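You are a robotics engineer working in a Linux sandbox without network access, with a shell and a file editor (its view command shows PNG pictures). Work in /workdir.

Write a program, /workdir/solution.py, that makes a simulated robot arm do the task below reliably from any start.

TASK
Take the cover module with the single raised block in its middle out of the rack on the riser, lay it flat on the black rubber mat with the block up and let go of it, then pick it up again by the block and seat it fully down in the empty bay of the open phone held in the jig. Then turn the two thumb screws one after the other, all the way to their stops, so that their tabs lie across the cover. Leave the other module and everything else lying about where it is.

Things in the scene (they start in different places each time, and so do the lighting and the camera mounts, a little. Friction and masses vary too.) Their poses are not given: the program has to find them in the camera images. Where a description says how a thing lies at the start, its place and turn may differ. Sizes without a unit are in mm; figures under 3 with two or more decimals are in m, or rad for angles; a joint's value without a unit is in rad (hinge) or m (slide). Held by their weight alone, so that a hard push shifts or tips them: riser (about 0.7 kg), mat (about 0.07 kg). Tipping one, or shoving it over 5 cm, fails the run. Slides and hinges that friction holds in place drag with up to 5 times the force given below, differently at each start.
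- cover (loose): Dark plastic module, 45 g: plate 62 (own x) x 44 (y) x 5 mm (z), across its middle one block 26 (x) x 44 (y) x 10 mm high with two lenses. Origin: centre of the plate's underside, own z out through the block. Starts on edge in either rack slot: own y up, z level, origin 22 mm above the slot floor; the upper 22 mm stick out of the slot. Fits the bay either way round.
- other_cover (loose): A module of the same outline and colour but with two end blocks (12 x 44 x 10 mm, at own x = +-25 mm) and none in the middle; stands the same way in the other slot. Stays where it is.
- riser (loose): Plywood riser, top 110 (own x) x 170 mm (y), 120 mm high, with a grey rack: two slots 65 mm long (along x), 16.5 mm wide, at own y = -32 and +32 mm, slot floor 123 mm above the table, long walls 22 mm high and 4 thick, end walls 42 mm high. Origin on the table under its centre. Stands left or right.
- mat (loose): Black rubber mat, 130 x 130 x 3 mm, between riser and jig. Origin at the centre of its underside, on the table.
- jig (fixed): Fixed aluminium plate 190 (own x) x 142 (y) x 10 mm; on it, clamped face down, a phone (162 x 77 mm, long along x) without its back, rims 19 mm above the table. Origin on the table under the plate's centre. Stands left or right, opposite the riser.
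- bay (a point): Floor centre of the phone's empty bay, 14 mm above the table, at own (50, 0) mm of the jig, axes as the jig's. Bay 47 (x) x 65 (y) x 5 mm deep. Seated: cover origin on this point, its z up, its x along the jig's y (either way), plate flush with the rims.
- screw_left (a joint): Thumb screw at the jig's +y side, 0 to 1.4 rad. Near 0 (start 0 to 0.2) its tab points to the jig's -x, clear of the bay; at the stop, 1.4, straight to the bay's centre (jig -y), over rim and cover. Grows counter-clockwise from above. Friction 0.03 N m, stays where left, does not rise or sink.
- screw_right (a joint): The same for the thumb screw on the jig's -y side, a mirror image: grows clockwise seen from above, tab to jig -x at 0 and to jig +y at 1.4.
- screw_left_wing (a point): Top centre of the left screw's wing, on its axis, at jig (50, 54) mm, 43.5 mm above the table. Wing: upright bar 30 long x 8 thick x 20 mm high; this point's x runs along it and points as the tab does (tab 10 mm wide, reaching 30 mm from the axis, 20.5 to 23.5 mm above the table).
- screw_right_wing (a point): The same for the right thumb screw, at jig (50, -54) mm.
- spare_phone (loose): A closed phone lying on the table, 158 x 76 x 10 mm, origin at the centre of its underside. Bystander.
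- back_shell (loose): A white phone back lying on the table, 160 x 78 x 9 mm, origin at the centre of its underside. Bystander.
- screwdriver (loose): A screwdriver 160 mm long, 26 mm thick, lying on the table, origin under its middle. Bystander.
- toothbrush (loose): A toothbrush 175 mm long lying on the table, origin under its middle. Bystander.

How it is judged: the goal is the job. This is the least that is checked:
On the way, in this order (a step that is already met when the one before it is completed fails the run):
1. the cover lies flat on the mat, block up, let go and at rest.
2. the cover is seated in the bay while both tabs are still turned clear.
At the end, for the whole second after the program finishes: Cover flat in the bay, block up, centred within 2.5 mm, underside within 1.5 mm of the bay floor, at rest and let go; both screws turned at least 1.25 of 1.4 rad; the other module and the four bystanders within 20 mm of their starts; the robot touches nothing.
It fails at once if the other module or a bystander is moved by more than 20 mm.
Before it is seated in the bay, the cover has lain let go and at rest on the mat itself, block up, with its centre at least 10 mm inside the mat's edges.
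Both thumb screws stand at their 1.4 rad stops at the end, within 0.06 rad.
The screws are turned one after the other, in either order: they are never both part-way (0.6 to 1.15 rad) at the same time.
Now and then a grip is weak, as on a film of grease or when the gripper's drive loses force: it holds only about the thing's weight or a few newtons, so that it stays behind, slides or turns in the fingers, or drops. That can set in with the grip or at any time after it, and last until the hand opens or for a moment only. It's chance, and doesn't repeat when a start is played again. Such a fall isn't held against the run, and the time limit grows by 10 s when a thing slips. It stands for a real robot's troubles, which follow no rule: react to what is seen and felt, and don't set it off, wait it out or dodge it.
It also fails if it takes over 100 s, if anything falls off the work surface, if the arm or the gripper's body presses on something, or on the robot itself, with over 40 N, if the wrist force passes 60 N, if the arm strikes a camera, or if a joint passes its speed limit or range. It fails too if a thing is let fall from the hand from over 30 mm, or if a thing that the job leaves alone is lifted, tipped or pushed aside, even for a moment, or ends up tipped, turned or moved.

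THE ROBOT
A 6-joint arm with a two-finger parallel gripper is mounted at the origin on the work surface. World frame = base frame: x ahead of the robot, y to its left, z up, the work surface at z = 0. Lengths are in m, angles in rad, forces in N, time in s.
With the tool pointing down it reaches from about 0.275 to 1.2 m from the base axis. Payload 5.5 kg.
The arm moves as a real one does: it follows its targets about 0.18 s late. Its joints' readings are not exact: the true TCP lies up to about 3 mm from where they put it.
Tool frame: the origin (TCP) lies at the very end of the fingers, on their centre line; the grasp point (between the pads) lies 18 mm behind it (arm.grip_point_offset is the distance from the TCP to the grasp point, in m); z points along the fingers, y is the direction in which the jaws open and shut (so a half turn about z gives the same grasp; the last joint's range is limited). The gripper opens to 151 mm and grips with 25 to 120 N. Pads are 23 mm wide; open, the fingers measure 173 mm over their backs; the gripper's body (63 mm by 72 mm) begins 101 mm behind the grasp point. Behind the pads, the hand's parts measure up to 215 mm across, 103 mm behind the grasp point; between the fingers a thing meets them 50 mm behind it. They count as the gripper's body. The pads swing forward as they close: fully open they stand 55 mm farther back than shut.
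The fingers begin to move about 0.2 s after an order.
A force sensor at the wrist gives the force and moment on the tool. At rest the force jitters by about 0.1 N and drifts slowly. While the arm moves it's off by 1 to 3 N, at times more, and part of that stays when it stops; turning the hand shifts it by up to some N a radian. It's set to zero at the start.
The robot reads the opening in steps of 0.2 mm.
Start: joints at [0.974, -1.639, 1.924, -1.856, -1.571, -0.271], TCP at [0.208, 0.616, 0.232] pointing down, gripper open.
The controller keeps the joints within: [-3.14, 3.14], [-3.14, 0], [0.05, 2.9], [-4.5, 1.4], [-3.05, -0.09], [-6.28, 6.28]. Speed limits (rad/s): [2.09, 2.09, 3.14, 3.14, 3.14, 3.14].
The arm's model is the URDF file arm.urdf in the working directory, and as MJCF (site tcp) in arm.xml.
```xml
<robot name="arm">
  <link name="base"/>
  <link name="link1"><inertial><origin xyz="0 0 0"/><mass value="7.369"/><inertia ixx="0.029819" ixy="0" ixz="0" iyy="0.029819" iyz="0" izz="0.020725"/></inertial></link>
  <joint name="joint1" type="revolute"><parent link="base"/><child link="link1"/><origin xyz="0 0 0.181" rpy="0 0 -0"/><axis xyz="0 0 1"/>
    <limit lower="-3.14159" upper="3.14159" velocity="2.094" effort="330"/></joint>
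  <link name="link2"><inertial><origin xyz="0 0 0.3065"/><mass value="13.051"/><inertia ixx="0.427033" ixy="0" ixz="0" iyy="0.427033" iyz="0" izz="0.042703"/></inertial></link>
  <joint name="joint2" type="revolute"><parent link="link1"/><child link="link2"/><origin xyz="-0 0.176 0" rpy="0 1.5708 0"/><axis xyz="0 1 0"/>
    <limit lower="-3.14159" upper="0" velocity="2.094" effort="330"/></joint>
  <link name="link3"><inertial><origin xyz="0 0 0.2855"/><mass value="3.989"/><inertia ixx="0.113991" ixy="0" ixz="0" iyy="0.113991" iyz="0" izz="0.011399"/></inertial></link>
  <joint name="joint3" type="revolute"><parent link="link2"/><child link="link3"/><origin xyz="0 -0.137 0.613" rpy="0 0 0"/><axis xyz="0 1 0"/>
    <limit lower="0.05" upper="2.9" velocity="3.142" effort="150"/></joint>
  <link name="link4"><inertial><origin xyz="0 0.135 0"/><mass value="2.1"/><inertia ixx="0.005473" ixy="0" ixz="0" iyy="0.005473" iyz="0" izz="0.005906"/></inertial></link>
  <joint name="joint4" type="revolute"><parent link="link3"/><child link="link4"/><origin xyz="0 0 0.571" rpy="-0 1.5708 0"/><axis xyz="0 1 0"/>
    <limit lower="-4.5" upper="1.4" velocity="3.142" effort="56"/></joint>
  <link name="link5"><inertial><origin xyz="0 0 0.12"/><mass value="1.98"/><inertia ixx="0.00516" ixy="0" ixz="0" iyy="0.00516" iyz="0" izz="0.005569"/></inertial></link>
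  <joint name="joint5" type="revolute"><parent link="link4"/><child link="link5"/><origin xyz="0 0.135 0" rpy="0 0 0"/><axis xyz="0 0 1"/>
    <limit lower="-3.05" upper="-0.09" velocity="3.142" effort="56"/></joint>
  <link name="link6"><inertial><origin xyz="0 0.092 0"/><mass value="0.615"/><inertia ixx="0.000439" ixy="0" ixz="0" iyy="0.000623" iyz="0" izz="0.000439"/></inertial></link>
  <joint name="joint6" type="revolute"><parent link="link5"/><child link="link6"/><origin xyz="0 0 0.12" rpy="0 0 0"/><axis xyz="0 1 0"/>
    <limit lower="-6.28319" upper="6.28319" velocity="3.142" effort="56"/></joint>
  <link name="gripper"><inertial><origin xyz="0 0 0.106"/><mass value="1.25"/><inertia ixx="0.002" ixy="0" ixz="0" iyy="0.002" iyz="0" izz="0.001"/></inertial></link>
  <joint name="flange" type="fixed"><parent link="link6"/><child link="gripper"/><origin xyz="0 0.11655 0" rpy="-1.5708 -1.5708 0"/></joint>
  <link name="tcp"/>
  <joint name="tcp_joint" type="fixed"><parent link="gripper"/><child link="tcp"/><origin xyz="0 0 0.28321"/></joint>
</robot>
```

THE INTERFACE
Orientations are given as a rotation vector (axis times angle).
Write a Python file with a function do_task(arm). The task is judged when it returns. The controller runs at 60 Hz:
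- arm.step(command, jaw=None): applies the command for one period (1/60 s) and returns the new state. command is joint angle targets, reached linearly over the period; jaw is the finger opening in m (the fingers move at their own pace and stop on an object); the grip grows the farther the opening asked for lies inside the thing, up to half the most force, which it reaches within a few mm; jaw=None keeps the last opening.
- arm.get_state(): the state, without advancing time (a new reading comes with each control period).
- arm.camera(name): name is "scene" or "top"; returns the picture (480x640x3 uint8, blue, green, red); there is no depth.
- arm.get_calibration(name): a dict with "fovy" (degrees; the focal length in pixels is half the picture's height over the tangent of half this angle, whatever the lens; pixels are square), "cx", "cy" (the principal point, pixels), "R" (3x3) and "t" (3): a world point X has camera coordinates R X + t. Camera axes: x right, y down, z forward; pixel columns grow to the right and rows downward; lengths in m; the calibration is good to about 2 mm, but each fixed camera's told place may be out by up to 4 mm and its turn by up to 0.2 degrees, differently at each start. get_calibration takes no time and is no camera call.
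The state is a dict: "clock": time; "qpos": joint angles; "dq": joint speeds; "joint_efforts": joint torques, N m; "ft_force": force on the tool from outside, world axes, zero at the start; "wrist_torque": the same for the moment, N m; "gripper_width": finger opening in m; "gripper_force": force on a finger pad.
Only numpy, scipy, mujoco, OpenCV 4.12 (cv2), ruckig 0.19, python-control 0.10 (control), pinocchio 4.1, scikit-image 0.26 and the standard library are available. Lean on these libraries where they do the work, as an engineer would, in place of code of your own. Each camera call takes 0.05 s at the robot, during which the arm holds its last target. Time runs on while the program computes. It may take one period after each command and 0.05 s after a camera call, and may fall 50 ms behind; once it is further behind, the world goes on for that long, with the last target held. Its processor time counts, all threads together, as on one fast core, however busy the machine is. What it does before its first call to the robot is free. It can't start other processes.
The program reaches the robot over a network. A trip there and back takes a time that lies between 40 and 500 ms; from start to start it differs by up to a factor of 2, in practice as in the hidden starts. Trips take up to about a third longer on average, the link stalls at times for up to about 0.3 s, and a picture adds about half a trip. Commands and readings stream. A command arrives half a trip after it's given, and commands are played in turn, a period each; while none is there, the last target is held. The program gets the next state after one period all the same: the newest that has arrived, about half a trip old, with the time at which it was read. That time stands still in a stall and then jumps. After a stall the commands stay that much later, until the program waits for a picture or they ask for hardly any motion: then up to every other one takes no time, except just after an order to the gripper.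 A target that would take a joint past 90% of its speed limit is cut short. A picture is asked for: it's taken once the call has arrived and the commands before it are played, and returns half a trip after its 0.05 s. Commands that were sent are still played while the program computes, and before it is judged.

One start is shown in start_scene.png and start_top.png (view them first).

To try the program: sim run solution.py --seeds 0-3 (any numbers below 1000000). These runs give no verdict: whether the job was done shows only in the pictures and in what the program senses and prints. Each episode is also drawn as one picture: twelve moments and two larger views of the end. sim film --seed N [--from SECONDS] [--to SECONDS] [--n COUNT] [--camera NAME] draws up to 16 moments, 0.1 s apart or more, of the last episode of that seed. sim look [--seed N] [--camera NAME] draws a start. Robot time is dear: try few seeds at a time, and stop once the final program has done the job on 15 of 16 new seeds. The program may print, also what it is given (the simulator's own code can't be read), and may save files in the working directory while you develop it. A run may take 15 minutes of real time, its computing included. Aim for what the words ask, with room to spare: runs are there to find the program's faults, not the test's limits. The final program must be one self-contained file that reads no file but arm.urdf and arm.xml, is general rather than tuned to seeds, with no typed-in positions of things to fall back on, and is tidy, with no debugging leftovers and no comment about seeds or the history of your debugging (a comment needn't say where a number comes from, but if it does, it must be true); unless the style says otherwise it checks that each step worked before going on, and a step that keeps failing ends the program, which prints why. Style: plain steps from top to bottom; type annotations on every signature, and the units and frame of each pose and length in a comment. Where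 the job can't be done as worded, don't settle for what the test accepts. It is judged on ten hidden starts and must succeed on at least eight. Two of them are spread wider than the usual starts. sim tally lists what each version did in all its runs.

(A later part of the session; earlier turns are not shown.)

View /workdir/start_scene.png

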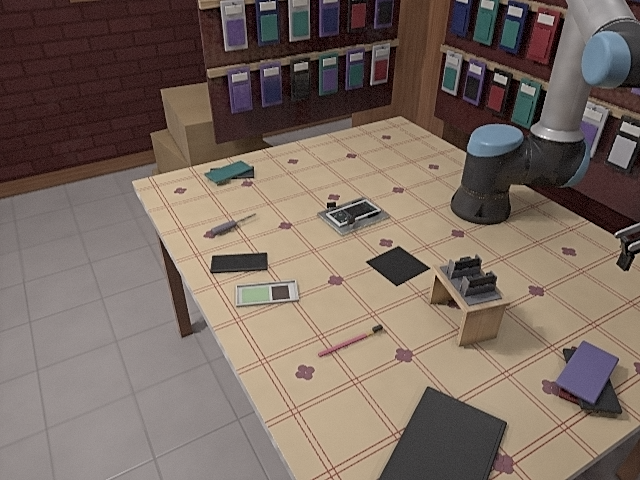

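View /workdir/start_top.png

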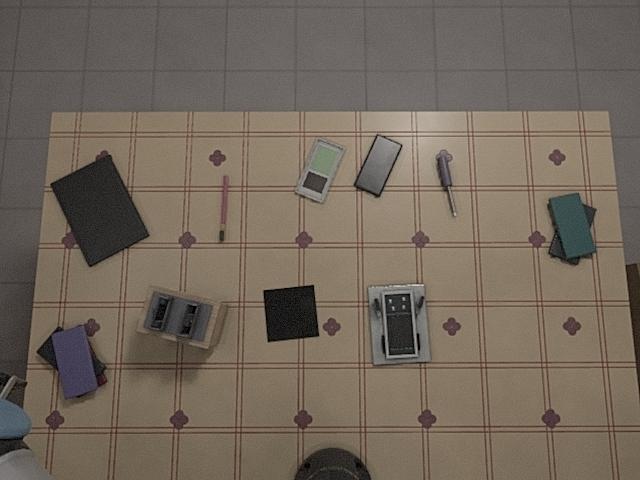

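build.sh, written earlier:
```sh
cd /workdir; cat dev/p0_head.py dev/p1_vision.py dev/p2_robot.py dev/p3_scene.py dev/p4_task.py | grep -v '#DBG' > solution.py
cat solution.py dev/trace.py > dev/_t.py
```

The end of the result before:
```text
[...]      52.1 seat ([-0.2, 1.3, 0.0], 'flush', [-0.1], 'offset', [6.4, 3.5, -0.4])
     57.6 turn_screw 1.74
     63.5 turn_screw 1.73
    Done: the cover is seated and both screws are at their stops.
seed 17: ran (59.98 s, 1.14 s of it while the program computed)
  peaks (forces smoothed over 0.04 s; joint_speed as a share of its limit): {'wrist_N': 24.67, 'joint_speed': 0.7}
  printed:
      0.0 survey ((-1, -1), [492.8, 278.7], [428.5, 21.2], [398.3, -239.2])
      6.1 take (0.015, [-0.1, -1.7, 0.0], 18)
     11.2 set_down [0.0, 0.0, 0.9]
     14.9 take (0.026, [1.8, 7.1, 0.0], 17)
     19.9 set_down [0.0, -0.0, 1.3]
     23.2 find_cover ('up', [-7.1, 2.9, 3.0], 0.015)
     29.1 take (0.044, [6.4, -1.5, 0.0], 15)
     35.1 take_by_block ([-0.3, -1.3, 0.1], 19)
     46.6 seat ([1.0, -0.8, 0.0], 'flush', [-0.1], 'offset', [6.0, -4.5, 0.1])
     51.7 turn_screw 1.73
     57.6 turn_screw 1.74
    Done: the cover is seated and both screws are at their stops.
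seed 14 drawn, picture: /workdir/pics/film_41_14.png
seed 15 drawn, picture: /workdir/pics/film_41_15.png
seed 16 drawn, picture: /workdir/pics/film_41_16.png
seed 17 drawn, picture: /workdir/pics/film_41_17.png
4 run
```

```bash
cd /workdir; cat > dev/peaks.py <<'E'
import sys; sys.path.insert(0,'/workdir/dev')
from plot import *
from scipy.signal import find_peaks
for s in sys.argv[1:]:
    L=load(s); n=np.linalg.norm(L['f'],axis=1); k,_=find_peaks(n,height=13,distance=40); print(s,[(round(L['t'][i],1).item(),round(n[i]),round(L['w'][i])) for i in k])
E
python dev/peaks.py 7 8 9 10 12 13 14 15 16 17; python dev/plot.py 15 31 50
```

View /workdir/dev/z.png

```text
7 [(22.6, 21, 25), (32.0, 15, 43), (36.4, 20, 42), (38.1, 14, 25)]
8 [(11.3, 23, 14), (30.1, 17, 43), (34.6, 28, 42), (36.3, 19, 25)]
9 [(10.6, 17, 14), (34.3, 22, 42), (36.0, 13, 25), (52.1, 27, 25), (62.3, 14, 43), (66.7, 23, 42), (68.4, 14, 25)]
10 [(23.2, 18, 14), (42.3, 14, 43), (46.7, 25, 42), (48.6, 16, 25)]
12 [(11.2, 17, 14), (34.9, 24, 42), (43.1, 14, 25), (53.3, 14, 43), (57.6, 22, 42)]
13 [(22.0, 17, 43), (42.0, 19, 14), (66.3, 23, 42)]
14 [(11.0, 15, 14), (35.3, 27, 42), (37.1, 13, 25)]
15 [(10.9, 20, 14), (30.2, 18, 43), (34.5, 42, 42), (36.2, 19, 25)]
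16 [(12.3, 19, 14), (32.2, 16, 43), (36.8, 24, 42), (38.7, 14, 25)]
17 [(10.4, 19, 14), (29.1, 17, 43), (33.4, 29, 42), (35.1, 16, 25)]
```

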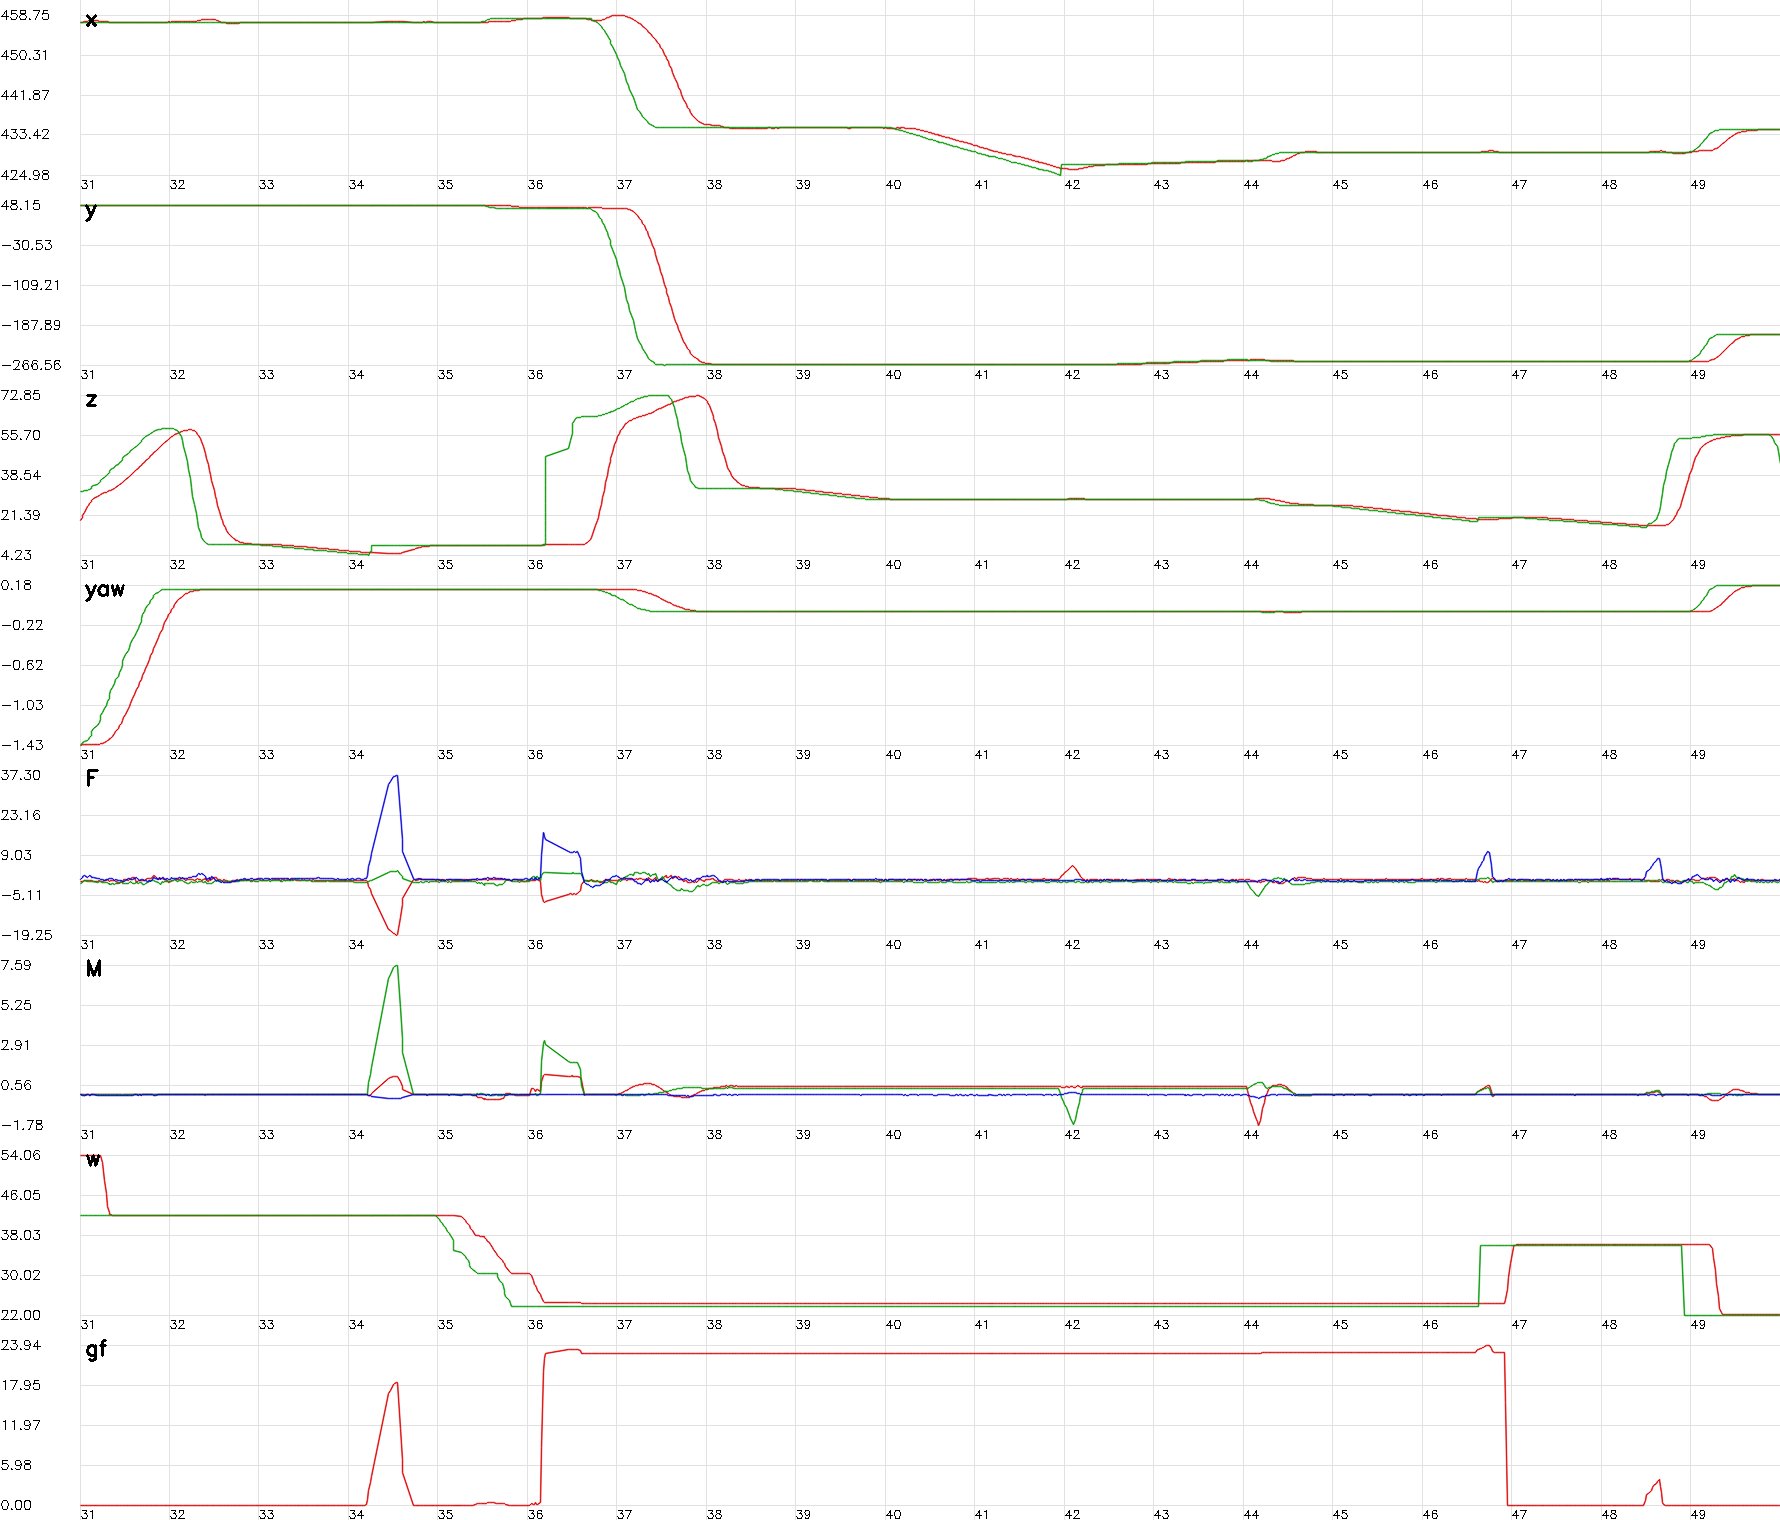

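```bash
cd /workdir; python - <<'E'
s=open('dev/p3_scene.py').read()
s=s.replace('''    stance, pose, _ = trials[0]
''','''    stance, pose, _ = trials[0]
    pose, _ = fit(views[:1], windows[:1], pose, COVER_SHAPE, 4)  # like all other poses, as the top camera sees it
''')
open('dev/p3_scene.py','w').write(s)
s=open('dev/p4_task.py').read()
s=s.replace("0.016, 0.001)","0.016, 0.0006)").replace("0.006, 0.0013)","0.006, 0.0011)").replace("0.009, 0.0009)","0.009, 0.0008)")
s=s.replace("-Y, Z, 0.015, 0.040","-Y, Z, 0.015, 0.042").replace("X, 0.026, 0.050","X, 0.026, 0.052").replace("X, 0.026, 0.042","X, 0.026, 0.046").replace("-Z, Y, 0.044, 0.064","-Z, Y, 0.044, 0.068")
open('dev/p4_task.py','w').write(s)
E
sh dev/build.sh; OMP_NUM_THREADS=1 python dev/t3.py a6 13 15 7 10 9| cut -c1-150; cat solution.py
```

View /workdir/dev/z.png

```text
a6 15.9083 edge [0.5493 0.0792 0.025 ] 1.719 [188, 0.0446, [(2, 241), (2, 387), (2, 397), (2, 410)], array([0.564, 0.08 , 0.015])] 1.59
a6 40.6667 down [0.5552 0.0769 0.018 ] -1.441 [181, 0.0765, [(1, 130), (1, 130), (0, 246), (0, 247)], array([0.552, 0.076, 0.015])] 1.76
a6 53.5417 down [0.4472 0.0727 0.015 ] -0.729 [180, 0.139, [(1, 264), (1, 268), (0, 446), (0, 448)], array([0.448, 0.072, 0.015])] 1.71
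a6 86.275 edge [0.459  0.0272 0.022 ] -2.364 [178, 0.0244, [(2, 228), (2, 234), (2, 494), (2, 518)], array([0.46 , 0.032, 0.015])] 1.59
13 13.4333 down [0.5301 0.0914 0.018 ] -2.546 [207, 0.1477, [(1, 397), (1, 397), (0, 624), (0, 648)], array([0.532, 0.092, 0.015])] 1.7
13 56.1667 up [0.5589 0.0212 0.003 ] 1.296 [201, 0.0664, [(0, 561), (0, 562), (0, 562), (1, 902)], array([0.56 , 0.024, 0.015])] 1.61
15 24.7167 up [0.4553 0.0431 0.003 ] 1.732 [374, 0.0474, [(0, 614), (0, 618), (1, 886), (0, 898)], array([0.452, 0.04 , 0.015])] 1.55
7 13.25 up [ 0.4313 -0.0408  0.    ] -0.319 [437, 0.1049, [(0, 706), (0, 708), (1, 1101), (1, 1102)], array([ 0.432, -0.04 ,  0.015])] 1.63
7 26.675 up [0.541  0.0492 0.003 ] -0.304 [434, 0.1063, [(0, 629), (0, 631), (1, 925), (1, 926)], array([0.536, 0.044, 0.015])] 1.55
10 13.5333 edge [0.5409 0.2747 0.145 ] -0.201 [-200] 0.17
10 37.0417 up [0.5349 0.0019 0.003 ] 1.606 [169, 0.0599, [(0, 373), (0, 373), (0, 374), (1, 667)], array([0.536, 0.   , 0.015])] 1.61
9 24.4917 up [ 0.5348 -0.0148  0.003 ] 1.576 [324, 0.0814, [(0, 629), (0, 632), (0, 639), (1, 989)], array([ 0.536, -0.016,  0.015])] 1.54
9 42.075 up [0.6042 0.163  0.    ] 1.832 [322, 0.1018, [(0, 852), (0, 856), (1, 1284), (1, 1289)], array([0.604, 0.164, 0.015])] 1.72
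9 56.4667 up [ 0.5355 -0.0145  0.003 ] 1.583 [326, 0.082, [(0, 611), (0, 620), (0, 627), (1, 975)], array([ 0.532, -0.016,  0.015])] 1.68
"""Move a cover module from its rack over the mat into a phone's bay and lock it with two thumb screws.

Units are m, rad, s and N unless a comment says mm. A pose is a 4x4 matrix that maps a thing's own
frame into the world frame (the robot's base frame), unless a comment names another frame.
"""
from __future__ import annotations

from dataclasses import dataclass, replace
from typing import Any, Callable

import cv2
import mujoco
import numpy as np
import ruckig
from numpy.linalg import inv
from scipy.spatial.transform import Rotation

cv2.setNumThreads(1)

Array = np.ndarray
X, Y, Z = np.eye(3)


class StepFailed(Exception):
    """A step did not work; the message says why."""


class Mishap(StepFailed):
    """The cover slipped or is not where it was expected: worth another look and another try."""


def shift(x: float = 0.0, y: float = 0.0, z: float = 0.0) -> Array:
    """Pose that only moves, by x, y, z in m."""
    pose = np.eye(4)
    pose[:3, 3] = x, y, z
    return pose


def turn(axis: Array, angle: float) -> Array:
    """Pose that only turns, by an angle in rad about a unit axis through the origin."""
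    pose = np.eye(4)
    pose[:3, :3] = cv2.Rodrigues(np.asarray(axis, float) * angle)[0]
    return pose


def above(pose: Array, height: float) -> Array:
    """The pose raised by a height in m."""
    return shift(z=height) @ pose


def yaw_of(pose: Array) -> float:
    """Heading of the pose's own x axis about the world's z, rad."""
    return float(np.arctan2(pose[1, 0], pose[0, 0]))


def on_table(x: float, y: float, yaw: float) -> Array:
    """Upright pose on the work surface at world x, y (m) with a heading (rad)."""
    return shift(x, y) @ turn(Z, yaw)


def difference(goal: Array, pose: Array) -> Array:
    """Move (m) and rotation vector (rad) from a pose to a goal, in world axes."""
    return np.r_[goal[:3, 3] - pose[:3, 3], Rotation.from_matrix(goal[:3, :3] @ pose[:3, :3].T).as_rotvec()]


# ---------------------------------------------------------------- shapes of the things

@dataclass(frozen=True)
class Box:
    """One block of a thing's shape; blocks with the same paint look alike."""
    paint: str
    x: tuple[float, float]  # extents in mm, in the thing's own frame
    y: tuple[float, float]
    z: tuple[float, float]

    def corners(self) -> Array:
        """The eight corners in m, in the thing's own frame."""
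        return np.array([(x, y, z) for x in self.x for y in self.y for z in self.z]) / 1000


MAT_SHAPE = [Box("rubber", (-65, 65), (-65, 65), (0, 3))]
JIG_SHAPE = [
    Box("plate", (-95, 95), (-71, 71), (0, 10)),
    Box("board", (26.5, 73.5), (-32.5, 32.5), (10, 14)),
    Box("divider", (20.5, 26.5), (-32.5, 32.5), (10, 19)),
    Box("battery", (-75, 20.5), (-32.5, 32.5), (10, 18)),
    Box("rim", (73.5, 81), (-32.5, 32.5), (10, 19)),
    Box("rim", (-81, -75), (-32.5, 32.5), (10, 19)),
    Box("rim", (-81, 81), (32.5, 38.5), (10, 19)),
    Box("rim", (-81, 81), (-38.5, -32.5), (10, 19)),
    Box("clamp", (-65, -25), (38.5, 45), (10, 18)),
    Box("clamp", (-65, -25), (-45, -38.5), (10, 18)),
    Box("wing", (36, 64), (49, 59), (23.5, 43.5)),
    Box("wing", (36, 64), (-59, -49), (23.5, 43.5)),
]
COVER_SHAPE = [
    Box("plastic", (-31, 31), (-22, 22), (0, 5)),
    Box("plastic", (-13, 13), (-22, 22), (5, 15)),
    Box("contact", (17, 27), (-12, 12), (5, 5.1)),
    Box("contact", (-27, -17), (-12, 12), (5, 5.1)),
    Box("lens", (-4.5, 4.5), (5.5, 14.5), (15, 15.1)),
    Box("lens", (-4.5, 4.5), (-14.5, -5.5), (15, 15.1)),
]


def riser_shape(slot: int, facing: int, with_cover: bool = True) -> list[Box]:
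    """Riser whose slot at own y = 32 mm * slot is the cover's, with all blocks pointing along own y * facing."""
    boxes = [Box("wood", (-55, 55), (-85, 85), (110, 120)), Box("base", (-42, 42), (-70, 70), (120, 123))]
    for side in (1, -1):
        mid = 32 * side
        plate, block = (tuple(sorted(mid + facing * v for v in span)) for span in ((-7.5, -2.5), (-2.5, 7.5)))
        boxes += [Box("wall", (-32.5, 32.5), (mid + y, mid + y + 4), (123, 145)) for y in (-12.25, 8.25)]
        boxes += [Box("wall", (x, x + 4), (mid - 12.25, mid + 12.25), (123, 165)) for x in (-36.5, 32.5)]
        boxes += [Box("slot", (-32.5, 32.5), (mid - 8.25, mid + 8.25), (123, 140))]
        if with_cover or side != slot:
            blocks = [(-13, 13)] if side == slot else [(-31, -19), (19, 31)]
            boxes += [Box("module", (-31, 31), plate, (123, 167))] + [Box("module", x, block, (123, 167)) for x in blocks]
    return boxes


# ---------------------------------------------------------------- seeing

@dataclass
class View:
    """One camera's picture with its calibration."""
    picture: Array   # 480 x 640 x 2: log brightness, and warmth (log of red over blue)
    matrix: Array    # 3 x 3 camera matrix, pixels
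    rotation: Array  # world to camera
    origin: Array    # the camera's place in the world, m
    backdrop: Array  # like picture: what lies behind the thing looked for; zeros if that is not known

    def project(self, points: Array) -> Array:
        """Pixel column and row of world points (m)."""
        image = (points - self.origin) @ (self.matrix @ self.rotation).T
        return image[..., :2] / image[..., 2:]

    def rays(self, pixels: Array) -> Array:
        """World directions of the lines of sight through pixels (column, row)."""
        inverse = np.linalg.inv(self.matrix @ self.rotation)
        return pixels @ inverse[:, :2].T + inverse[:, 2]

    def plan(self, height: float) -> Array:
        """The picture redrawn on the plan grid, for the level plane at a world height (m)."""
        pixels = self.project(np.dstack([PLAN_X, PLAN_Y, np.full_like(PLAN_X, height)])).astype(np.float32)
        smooth = cv2.GaussianBlur(self.picture, (0, 0), 0.7)
        return cv2.remap(smooth, pixels, None, cv2.INTER_LINEAR, borderMode=cv2.BORDER_REPLICATE)


PLAN_STEP = 0.004  # m; the plan grid spans the part of the table that is searched, in world x and y
PLAN_X, PLAN_Y = np.meshgrid(np.arange(0.16, 0.92, PLAN_STEP), np.arange(-0.62, 0.62, PLAN_STEP), indexing="ij")


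def make_view(frames: list[Array], calibration: dict[str, Any]) -> View:
    """Average the frames of one camera into a View."""
    blue, green, red = cv2.split(np.mean(frames, axis=0, dtype=np.float32) + 20)
    picture = np.dstack([np.log((blue + 2 * green + red) / 4), np.log(red / blue)])
    focal = 240 / np.tan(np.radians(calibration["fovy"]) / 2)
    matrix = np.array([[focal, 0, calibration["cx"]], [0, focal, calibration["cy"]], [0, 0, 1]])
    rotation = np.asarray(calibration["R"])
    return View(picture, matrix, rotation, -rotation.T @ np.asarray(calibration["t"]), np.zeros_like(picture))


def search_plan(name: str, layers: list[tuple[Array, list[tuple[float, ...]]]], size: float, span: float) -> Array:
    """Rough pose on the table of the thing whose flat patterns match the plan pictures best.

    A layer is a plan picture and its pattern: rectangles (x0, x1, y0, y1, value) in mm of the thing's own
    frame. The pattern is a square `size` m wide and is tried at headings within +-span/2 rad.
    """
    half = round(size / 2 / PLAN_STEP)
    u, v = np.mgrid[-half:half + 1, -half:half + 1] * PLAN_STEP * 1000
    best_score, best_pose = -1.0, np.eye(4)
    for yaw in np.arange(-span / 2, span / 2, 0.1):
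        x, y = np.cos(yaw) * u + np.sin(yaw) * v, np.cos(yaw) * v - np.sin(yaw) * u
        score = 0.0
        for plan, rectangles in layers:
            pattern = np.zeros(u.shape, np.float32)
            for x0, x1, y0, y1, value in rectangles:
                pattern[(x > x0) & (x < x1) & (y > y0) & (y < y1)] = value
            pattern = cv2.GaussianBlur(pattern, (0, 0), 0.6)
            score = score + cv2.matchTemplate(plan, pattern, cv2.TM_CCOEFF_NORMED) / len(layers)
        row, column = np.unravel_index(np.argmax(score), score.shape)
        if score[row, column] > best_score:
            best_score = float(score[row, column])
            best_pose = on_table(PLAN_X[row + half, 0], PLAN_Y[0, column + half], yaw)
    if best_score < 0.5:
        raise StepFailed(f"the {name} is not to be seen")
    return best_pose


def window_round(view: View, pose: Array, shape: list[Box], margin: int = 3) -> tuple[Array, Array]:
    """Pixels (rows x columns x 2) of a window round a thing, and a mask of its outline plus a margin in pixels."""
    outline = view.project(np.vstack([box.corners() for box in shape]) @ pose[:3, :3].T + pose[:3, 3])
    low = np.clip(outline.min(0) - margin - 3, 0, (630, 470)).astype(int)
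    high = np.clip(outline.max(0) + margin + 4, low + 8, (640, 480)).astype(int)
    pixels = np.dstack(np.meshgrid(np.arange(low[0], high[0]), np.arange(low[1], high[1])))
    mask = np.zeros(pixels.shape[:2], np.uint8)
    cv2.fillConvexPoly(mask, cv2.convexHull(np.round(outline - low).astype(np.int32)), 1)
    return pixels, cv2.dilate(mask, np.ones((2 * margin + 1,) * 2, np.uint8)) > 0


def render(view: View, pose: Array, shape: list[Box], pixels: Array) -> tuple[Array, Array]:
    """Ray-cast a shape: the share each kind of face has in each pixel (the background first), and the world point seen."""
    rows, columns = pixels.shape[:2]
    fine = np.dstack(np.meshgrid(np.arange(3 * columns), np.arange(3 * rows))) / 3 - 1 / 3 + pixels[0, 0]
    rays = view.rays(fine)
    eye = (view.origin - pose[:3, 3]) @ pose[:3, :3]
    per_ray = (1 / (rays @ pose[:3, :3] + 1e-12)).astype(np.float32).transpose(2, 0, 1).copy()
    depth = np.full(fine.shape[:2], np.inf, np.float32)
    face = np.zeros(fine.shape[:2], int)
    inner = pose[:3, :3] @ shape[0].corners().mean(0) + pose[:3, 3]
    paints = sorted({box.paint for box in shape})
    for box in shape:
        corners = box.corners()
        spots = (view.project(corners @ pose[:3, :3].T + pose[:3, 3]) - pixels[0, 0]) * 3
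        (c0, r0), (c1, r1) = np.maximum(spots.min(0), 0).astype(int), np.maximum(spots.max(0) + 3, 0).astype(int)
        part = np.s_[r0:r1, c0:c1]
        a, b = ((corners[i] - eye).astype(np.float32)[:, None, None] * per_ray[:, r0:r1, c0:c1] for i in (0, -1))
        enters = np.minimum(a, b)
        near = enters.max(0)
        hit = (near < np.maximum(a, b).min(0)) & (near < depth[part])
        depth[part][hit] = near[hit]
        face[part][hit] = 1 + 3 * paints.index(box.paint) + enters[:, hit].argmax(0)
    shares = np.zeros((rows * columns, 1 + 3 * len(paints)), np.float32)
    owner = np.arange(3 * rows)[:, None] // 3 * columns + np.arange(3 * columns) // 3
    shares.flat = np.bincount((owner * shares.shape[1] + face).ravel(), minlength=shares.size) / 9
    depth = np.where(np.isfinite(depth), depth, (inner - view.origin) @ view.rotation[2])[1::3, 1::3]
    return shares.reshape(rows, columns, -1), view.origin + depth[..., None] * rays[1::3, 1::3]


def detail(image: Array) -> Array:
    """Keep the edges of an image: drop pixel noise and broad shadows."""
    return cv2.GaussianBlur(image, (0, 0), 0.7) - cv2.GaussianBlur(image, (0, 0), 2.5)


def fit(views: list[View], windows: list[tuple[Array, Array]], pose: Array, shape: list[Box], rounds: int) -> tuple[Array, float]:
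    """Slide and turn a shape on the table until its renderings match the pictures; returns pose and misfit.

    Gauss-Newton with Cauchy weights. The faces' shades are free (linear least squares), so the fit
    does not depend on the lighting.
    """
    weights = [np.ones((mask.sum(), 1)) for _, mask in windows]
    for _ in range(rounds):
        jacobians, errors = [], []
        for view, (pixels, mask), weight in zip(views, windows, weights):
            shares, points = render(view, pose, shape, pixels)
            shares = cv2.GaussianBlur(shares, (0, 0), 0.4)
            picture, backdrop = (image[pixels[..., 1], pixels[..., 0]] for image in (view.picture, view.backdrop))
            seen, basis = detail(picture - shares[..., :1] * backdrop)[mask], detail(shares)
            inside = basis[mask] * weight
            shading = np.linalg.solve(inside.T @ inside + 0.05 * np.eye(basis.shape[2]), inside.T)
            drawn = basis @ (shading @ (seen * weight))
            error = seen - drawn[mask]
            down, right = ((np.gradient(drawn, axis=axis) + detail(np.gradient(shares[..., :1], axis=axis) * backdrop))[mask]
                           for axis in (0, 1))
            points = points[mask]
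            flows = [(view.project(points + 1e-4 * move) - view.project(points)) / 1e-4
                     for move in (X, Y, np.cross(Z, points - pose[:3, 3]))]
            changes = [-(right * flow[:, :1] + down * flow[:, 1:]) * weight for flow in flows]
            jacobians.append(np.stack([(change - inside @ (shading @ change)).ravel() for change in changes], 1))
            errors.append((error * weight).ravel())
            weight[:] = (1 + (error ** 2).sum(1, keepdims=True) / 0.1 ** 2) ** -0.5
        dx, dy, dyaw = np.linalg.lstsq(np.vstack(jacobians), np.concatenate(errors), rcond=None)[0]
        pose = shift(*pose[:3, 3]) @ on_table(dx, dy, dyaw) @ shift(*-pose[:3, 3]) @ pose
    return pose, float(-2 * np.log(np.vstack(weights)).sum())
< truncated lines 279-601 >
... # unit direction of the fingers
    across: Array   # unit direction of the jaws
    width: float    # m, the cover's size between the pads
    opening: float  # m, for coming and going

    def pose(self) -> Array:
        """The TCP pose in the cover's frame."""
        pose = shift(*(np.array(self.tip) / 1000 + self.along * pad_setback(self.width)))
        pose[:3, :3] = np.c_[np.cross(self.across, self.along), self.across, self.along]
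        return pose


# For a cover on edge:
BY_TOP_EDGE = Grasp((0, 7, 7.5), -Y, Z, 0.015, 0.042)
BY_ENDS = Grasp((0, 7, 2.5), -Y, X, 0.062, 0.080)
BY_BLOCK_LEANING = Grasp((0, -5, 15), -(Y + Z) / np.sqrt(2), X, 0.026, 0.052)
# For a cover lying block up:
BY_BLOCK = Grasp((0, 0, 6.5), -Z, X, 0.026, 0.046)
BY_SIDES = Grasp((0, 0, 6), -Z, Y, 0.044, 0.068)
# For a cover lying block down:
BY_SIDES_INVERTED = Grasp((0, 0, 10), Z, Y, 0.044, 0.064)
BY_ENDS_INVERTED = Grasp((0, 0, 10), Z, X, 0.062, 0.080)
BY_ENDS_LEANING = Grasp((0, -4, 2.5), (Z - Y) / np.sqrt(2), X, 0.062, 0.082)


def at_height(pose: Array, height: float) -> Array:
    """The pose moved straight up or down to a world height in m."""
    return above(pose, height - pose[2, 3])


def mat_spot(scene: Scene) -> Array:
    """The middle of the mat's top as the arm finds it. Its -y points outwards and past the riser: the way the hand can lean."""
    dx, dy = (scene.riser - scene.mat)[:2, 3]
    heading = np.arctan2(dy, dx) % np.pi
    return scene.reach(above(on_table(*scene.mat[:2, 3], heading), MAT_TOP))


def shorter_turn(robot: Robot, cover: Array, hold: Array) -> Array:
    """A cover lying flat is the same either way round: of the two matching holds, the one the hand turns less far for."""
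    return min((hold, turn(Z, np.pi) @ hold), key=lambda twin: np.linalg.norm(difference(cover @ twin, robot.target)[3:]))


def approach(robot: Robot, cover: Array, grasp: Grasp, clearance: float = 0.0) -> Array:
    """Bring the open fingers round the cover, `clearance` m short of the grasp; returns the grasp's TCP pose in the cover's frame."""
    goal = robot.nearer(cover @ grasp.pose())
    robot.jaw = grasp.opening
    before = goal @ shift(z=-0.05)
    if np.linalg.norm((before - robot.target)[:2, 3]) > 0.08:
        robot.move(at_height(before, TRAVEL_HEIGHT))
    robot.move(before)
    robot.open_to(grasp.opening)
    robot.move(goal @ shift(z=-clearance))
    return inv(cover) @ goal


def take(robot: Robot, cover: Array, grasp: Grasp, speed: float) -> tuple[Array, Array]:
    """Grip the cover, closing at `speed` m/s; returns the TCP pose in its frame, and how far it was from its expected place (m, world)."""
    hold = approach(robot, cover, grasp)
    error = robot.centre_on(grasp.width, speed)
    robot.grip(grasp.width)
    return hold, error


def plate_gap(opening: float) -> float:
    """With the TCP at the BY_BLOCK grasp and the fingers at an opening: from the fingertips down to the plate. Both in m."""
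    return (BY_BLOCK.tip[2] - 5) / 1000 + pad_setback(opening) - pad_setback(BY_BLOCK.width)


def take_by_block(robot: Robot, cover: Array) -> tuple[Array, Array]:
    """Like take, for a cover lying block up. The fingertips first feel for its plate, so the error includes the height."""
    gap = plate_gap(BY_BLOCK.opening)
    hold = approach(robot, cover, BY_BLOCK, 0.0035 - gap)
    touch = robot.feel(-Z, 0.016, 0.0006)
    if touch is None:
        raise Mishap("the fingertips do not find the cover's plate")
    robot.move(above(touch, gap))
    robot.centre_on(BY_BLOCK.width, 0.025)
    error = (robot.target - cover @ hold)[:3, 3]
    robot.grip(BY_BLOCK.width)
    return hold, error


def set_down(robot: Robot, goal: Array, grasp: Grasp) -> None:
    """Lower the held cover until it rests, near the TCP pose `goal`; let go and withdraw."""
    robot.check_hold()
    robot.move(above(goal, 0.02))
    robot.check_hold()
    free = robot.force()
    robot.jaw = grasp.width - 0.0008  # a light grip lets a cover that has sagged slide back when it lands early
    robot.move(above(goal, 0.003))
    robot.settle()
    if (robot.force() - free)[2] < 8:
        robot.feel(-Z, 0.006, 0.0011)
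    robot.check_hold()
    robot.open_to(grasp.opening)
    robot.move(robot.target @ shift(z=-0.05))


def carry_to_mat(robot: Robot, scene: Scene, hold: Array, grasp: Grasp, stance: Array) -> Array:
    """Lift the gripped cover and put it on the middle of the mat; `stance` is its pose in the mat spot's frame. Returns its pose."""
    cover = mat_spot(scene) @ stance
    if abs(stance[2, 2]) > 0.5:  # lying flat
        hold = shorter_turn(robot, cover, hold)
    start, goal = robot.target, cover @ hold
    past_riser = np.linalg.norm(np.linspace(start[:2, 3], goal[:2, 3], 20)[:-6] - scene.riser[:2, 3], axis=1).min() < 0.15
    height = max(start[2, 3] + 0.045, TRAVEL_HEIGHT * past_riser)
    robot.move(at_height(start, height))
    robot.check_hold()
    robot.move(at_height(goal, height))
    set_down(robot, goal, grasp)
    return cover


def roll_over(robot: Robot, scene: Scene, cover: Array, grasp: Grasp, stance: Array) -> Array:
    """Give the cover on the mat a quarter turn into a new stance, by a half turn of the leaning hand; returns its pose."""
    hold, _ = take(robot, cover, grasp, 0.025)
    robot.move(above(robot.target, 0.035))
    robot.check_hold()
    start, spin = robot.target, -np.copysign(np.pi, robot.joints[5])
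    robot.follow(lambda s: start @ turn(Z, spin * s))
    cover = mat_spot(scene) @ turn(Z, np.pi) @ stance
    set_down(robot, cover @ hold, grasp)
    return cover


def gap_to_riser(scene: Scene, seen: Array) -> Array:
    """Level vector (m, world axes) from the nearest point of the riser's top to a cover at a seen pose."""
    place = (inv(scene.riser) @ seen)[:2, 3]
    return scene.riser[:3, :2] @ (place - np.clip(place, (-0.055, -0.085), (0.055, 0.085)))


def fetch_from_beside_riser(robot: Robot, scene: Scene, stance: Array, seen: Array) -> None:
    """Move a cover that has fallen next to the riser onto the mat as it lies, with the hand leaning away from the riser."""
    gap = gap_to_riser(scene, seen)
    if np.linalg.norm(gap) < 0.012:
        raise StepFailed("the cover has fallen under the riser, where the hand cannot get at it")
    away = gap / np.linalg.norm(gap)
    upright = ((BY_BLOCK, BY_SIDES) if stance is BLOCK_UP else (BY_TOP_EDGE, BY_ENDS) if stance is ON_EDGE
               else (BY_SIDES_INVERTED, BY_ENDS_INVERTED))
    grasp = min(upright, key=lambda option: abs(away @ seen[:3, :3] @ option.across))
    sideways = np.cross(grasp.across, grasp.along)
    lean = np.copysign(0.3, away @ seen[:3, :3] @ sideways)  # rad
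    grasp = replace(grasp, tip=tuple(grasp.tip - 4 * grasp.along), along=np.cos(lean) * grasp.along - np.sin(lean) * sideways)
    hold, _ = take(robot, scene.reach(seen), grasp, 0.02)
    robot.move(above(robot.target, 0.008), shift(*(0.05 * away + 0.02 * Z)) @ robot.target)
    carry_to_mat(robot, scene, hold, grasp, turn(Z, yaw_of(seen) - yaw_of(mat_spot(scene) @ stance)) @ stance)


# ---------------------------------------------------------------- the steps of the job

SCREW_STOP = 1.4  # rad


def lies_on_mat(scene: Scene, stance: Array, seen: Array) -> bool:
    """Whether a cover with this stance and seen pose lies block up, well inside the mat."""
    return stance is BLOCK_UP and np.abs((inv(scene.mat) @ seen)[:2, 3]).max() < 0.03


def lay_on_mat(robot: Robot, scene: Scene, stance: Array, seen: Array) -> None:
    """Bring the cover, from wherever it is seen, to lie block up on the mat.

    The grip that gets it out of the rack has a finger under its plate, so it cannot be laid flat from there.
    It is stood on the mat first, and then rolled over by its block.
    """
    cover = scene.reach(seen)
    if stance is BLOCK_UP:
        hold, _ = take_by_block(robot, cover)
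        carry_to_mat(robot, scene, hold, BY_BLOCK, BLOCK_UP)
        return
    if stance is BLOCK_DOWN:
        hold, _ = take(robot, cover, BY_SIDES_INVERTED, 0.025)
        cover = carry_to_mat(robot, scene, hold, BY_SIDES_INVERTED, turn(Z, np.pi) @ BLOCK_DOWN)
        cover = roll_over(robot, scene, cover, BY_ENDS_LEANING, ON_EDGE)
    hold, error = take(robot, cover, BY_TOP_EDGE, 0.012)
    if stance is ON_EDGE:
        scene.offset = scene.offset + error
    cover = carry_to_mat(robot, scene, hold, BY_TOP_EDGE, ON_EDGE)
    roll_over(robot, scene, cover, BY_BLOCK_LEANING, BLOCK_UP)


def pick_from_mat(robot: Robot, scene: Scene, seen: Array) -> Array:
    """Square the cover up between the fingers, then grip it by the block; returns the TCP pose in its frame.

    The touches tell, in all three directions, how far the camera and the arm disagree.
    """
    _, error = take(robot, scene.reach(seen), BY_SIDES, 0.02)
    scene.offset = scene.offset + error
    robot.open_to(BY_SIDES.width + 0.01)
    robot.move(above(robot.target, 0.025))
    hold, error = take_by_block(robot, scene.reach(seen))
    scene.offset = scene.offset + error
    return hold


def seat(robot: Robot, scene: Scene, hold: Array) -> Array:
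    """Put the held cover into the bay and let go; returns the bay's pose as found by touch.

    The cover is tilted so that one corner dips into the bay, and that corner feels for two of the walls.
    """
    bay = scene.reach(scene.jig @ shift(0.050, 0, 0.014))
    hold = shorter_turn(robot, bay, turn(Z, np.pi / 2) @ hold)  # from here on the cover's axes are named as the bay's
    corner = np.array([-0.022, 0.031, 0.0])                     # m, the corner that dips, in those axes
    tilted = turn(Y, -0.12) @ turn(X, -0.13) @ shift(*-corner) @ hold
    start = bay @ shift(corner[0] + 0.0045, corner[1] - 0.0055, 0.007) @ tilted
    robot.move(above(robot.target, 0.055))
    robot.check_hold()
    robot.move(above(start, 0.04))
    robot.check_hold()
    robot.move(start)
    free = robot.resting_force()
    if robot.feel(-Z, 0.0042, 0.0012) is not None:
        raise Mishap("the cover's corner does not dip into the bay")

    centre = np.zeros(3)  # m, the bay's true middle in its estimated frame
    for axis, lead in ((0, 0.0016), (1, 0.002)):
        way = np.sign(corner[axis])
        touch = robot.feel(way * bay[:3, axis], 0.014, lead, 0.8)
        robot.check_hold()
        if touch is None or (robot.force() - free)[2] > 4:
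            raise Mishap("the cover's corner does not slide freely up to the bay's wall")
        centre[axis] = (inv(bay) @ touch @ inv(tilted))[axis, 3] - corner[axis] - way * 0.0014  # half the play
    bay = bay @ shift(*centre)

    seated = bay @ hold
    robot.move(above(seated, 0.0062))
    touch = robot.feel(-Z, 0.009, 0.0012)
    if touch is None or (touch - seated)[2, 3] > 0.0038:
        raise Mishap("the cover does not go down into the bay")
    robot.open_to(0.036)
    touch = robot.feel(-Z, 0.009, 0.0008)  # the open fingertips press the plate home
    if touch is None or abs((touch - seated)[2, 3] + plate_gap(0.036)) > 0.001:
        raise Mishap("the cover's plate is not flush with the rims")
    robot.move(above(seated, 0.035))
    return bay


def fit_cover(robot: Robot, scene: Scene) -> Array:
    """Lay the cover on the mat, check that, and seat it; after a mishap, go on from where it is seen. Returns the bay's pose."""
    stance, seen = ON_EDGE, scene.racked_cover()
    for _ in range(6):
        try:
            if lies_on_mat(scene, stance, seen):
                hold = pick_from_mat(robot, scene, seen)
                try:
                    return seat(robot, scene, hold)
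                except Mishap as why:
                    if not robot.holds():
                        raise
                    print(f"Back to the mat for a fresh grip: {why}.")
                    carry_to_mat(robot, scene, hold, BY_BLOCK, BLOCK_UP)
            elif seen[2, 3] < 0.1 and np.linalg.norm(gap_to_riser(scene, seen)) < 0.075:
                fetch_from_beside_riser(robot, scene, stance, seen)
            else:
                lay_on_mat(robot, scene, stance, seen)
        except Mishap as why:
            print(f"Looking for the cover again: {why}.")
            robot.open_to(robot.state["gripper_width"] + 0.012)
            robot.move(robot.target @ shift(z=-0.035))
        stance, seen = find_cover(robot, scene)
    raise StepFailed("the cover is still not seated after repeated tries")


def turn_screw(robot: Robot, bay: Array, side: int) -> None:
    """Turn the thumb screw on the jig's +y (side 1) or -y (side -1) to its stop.

    The fingers straddle the wing like a fork, with play, so a small error in the axis puts no load on the wrist.
    """
    axis = (bay @ shift(0, 0.054 * side, 0.014))[:3, 3]  # world, m: on the screw's axis, 4.5 mm above its tab
    hand = robot.nearer(turn(Z, yaw_of(bay) + side * (0.1 - SCREW_STOP - np.pi / 2)) @ turn(X, np.pi))

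    def fork(angle: float) -> Array:
        """TCP pose with the pads parallel to the wing at a screw angle in rad."""
        return shift(*axis) @ turn(Z, side * (angle - 0.1)) @ hand

    robot.jaw = 0.022
    robot.move(above(fork(0.1), 0.028))
    robot.settle()
    robot.move(fork(0.1))
    angle = 0.1
    for _ in range(3):
        robot.open_to(0.015)
        rest_force, rest_moment = robot.resting_force(), robot.state["wrist_torque"][2]
        moment, reached = 0.0, angle
        for _ in range(round(5 / PERIOD)):
            reached = angle - side * difference(robot.target, robot.tcp())[5]
            moment = side * (rest_moment - robot.state["wrist_torque"][2])
            if moment > 0.35 or reached > SCREW_STOP + 0.5:
                break
            push = (robot.force() - rest_force) * (1, 1, 0)
            if np.linalg.norm(push) > 15:  # off the axis: give way instead of turning
                axis = axis + push / np.linalg.norm(push) * 0.003 * PERIOD
            else:
                speed = 1.1 if angle < SCREW_STOP + 0.1 else 0.3  # rad/s
                angle = min(angle + speed * PERIOD, max(angle, reached + 0.4 * speed))
            robot.tick(fork(angle))
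        angle = reached - 0.25
        robot.jaw = 0.022
        robot.move(fork(angle))
        robot.open_to(0.022)
        if moment > 0.35 and reached > SCREW_STOP + 0.1:  # the play lets the hand lead the wing by up to 0.3 rad
            robot.move(above(robot.target, 0.028))
            return
    raise StepFailed(f"the {'left' if side > 0 else 'right'} screw is not felt at its stop (hand at {reached:.2f} rad)")


def do_task(arm: Any) -> None:
    """Do the whole job, or print why it stops."""
    robot = Robot(arm)
    try:
        scene = survey(robot)
        bay = fit_cover(robot, scene)
        turn_screw(robot, bay, 1)
        turn_screw(robot, bay, -1)
        robot.move(above(robot.target, 0.05))
        robot.settle()
        print("Done: the cover is seated and both screws are at their stops.")
    except StepFailed as why:
        print(f"Stopped: {why}.")
```

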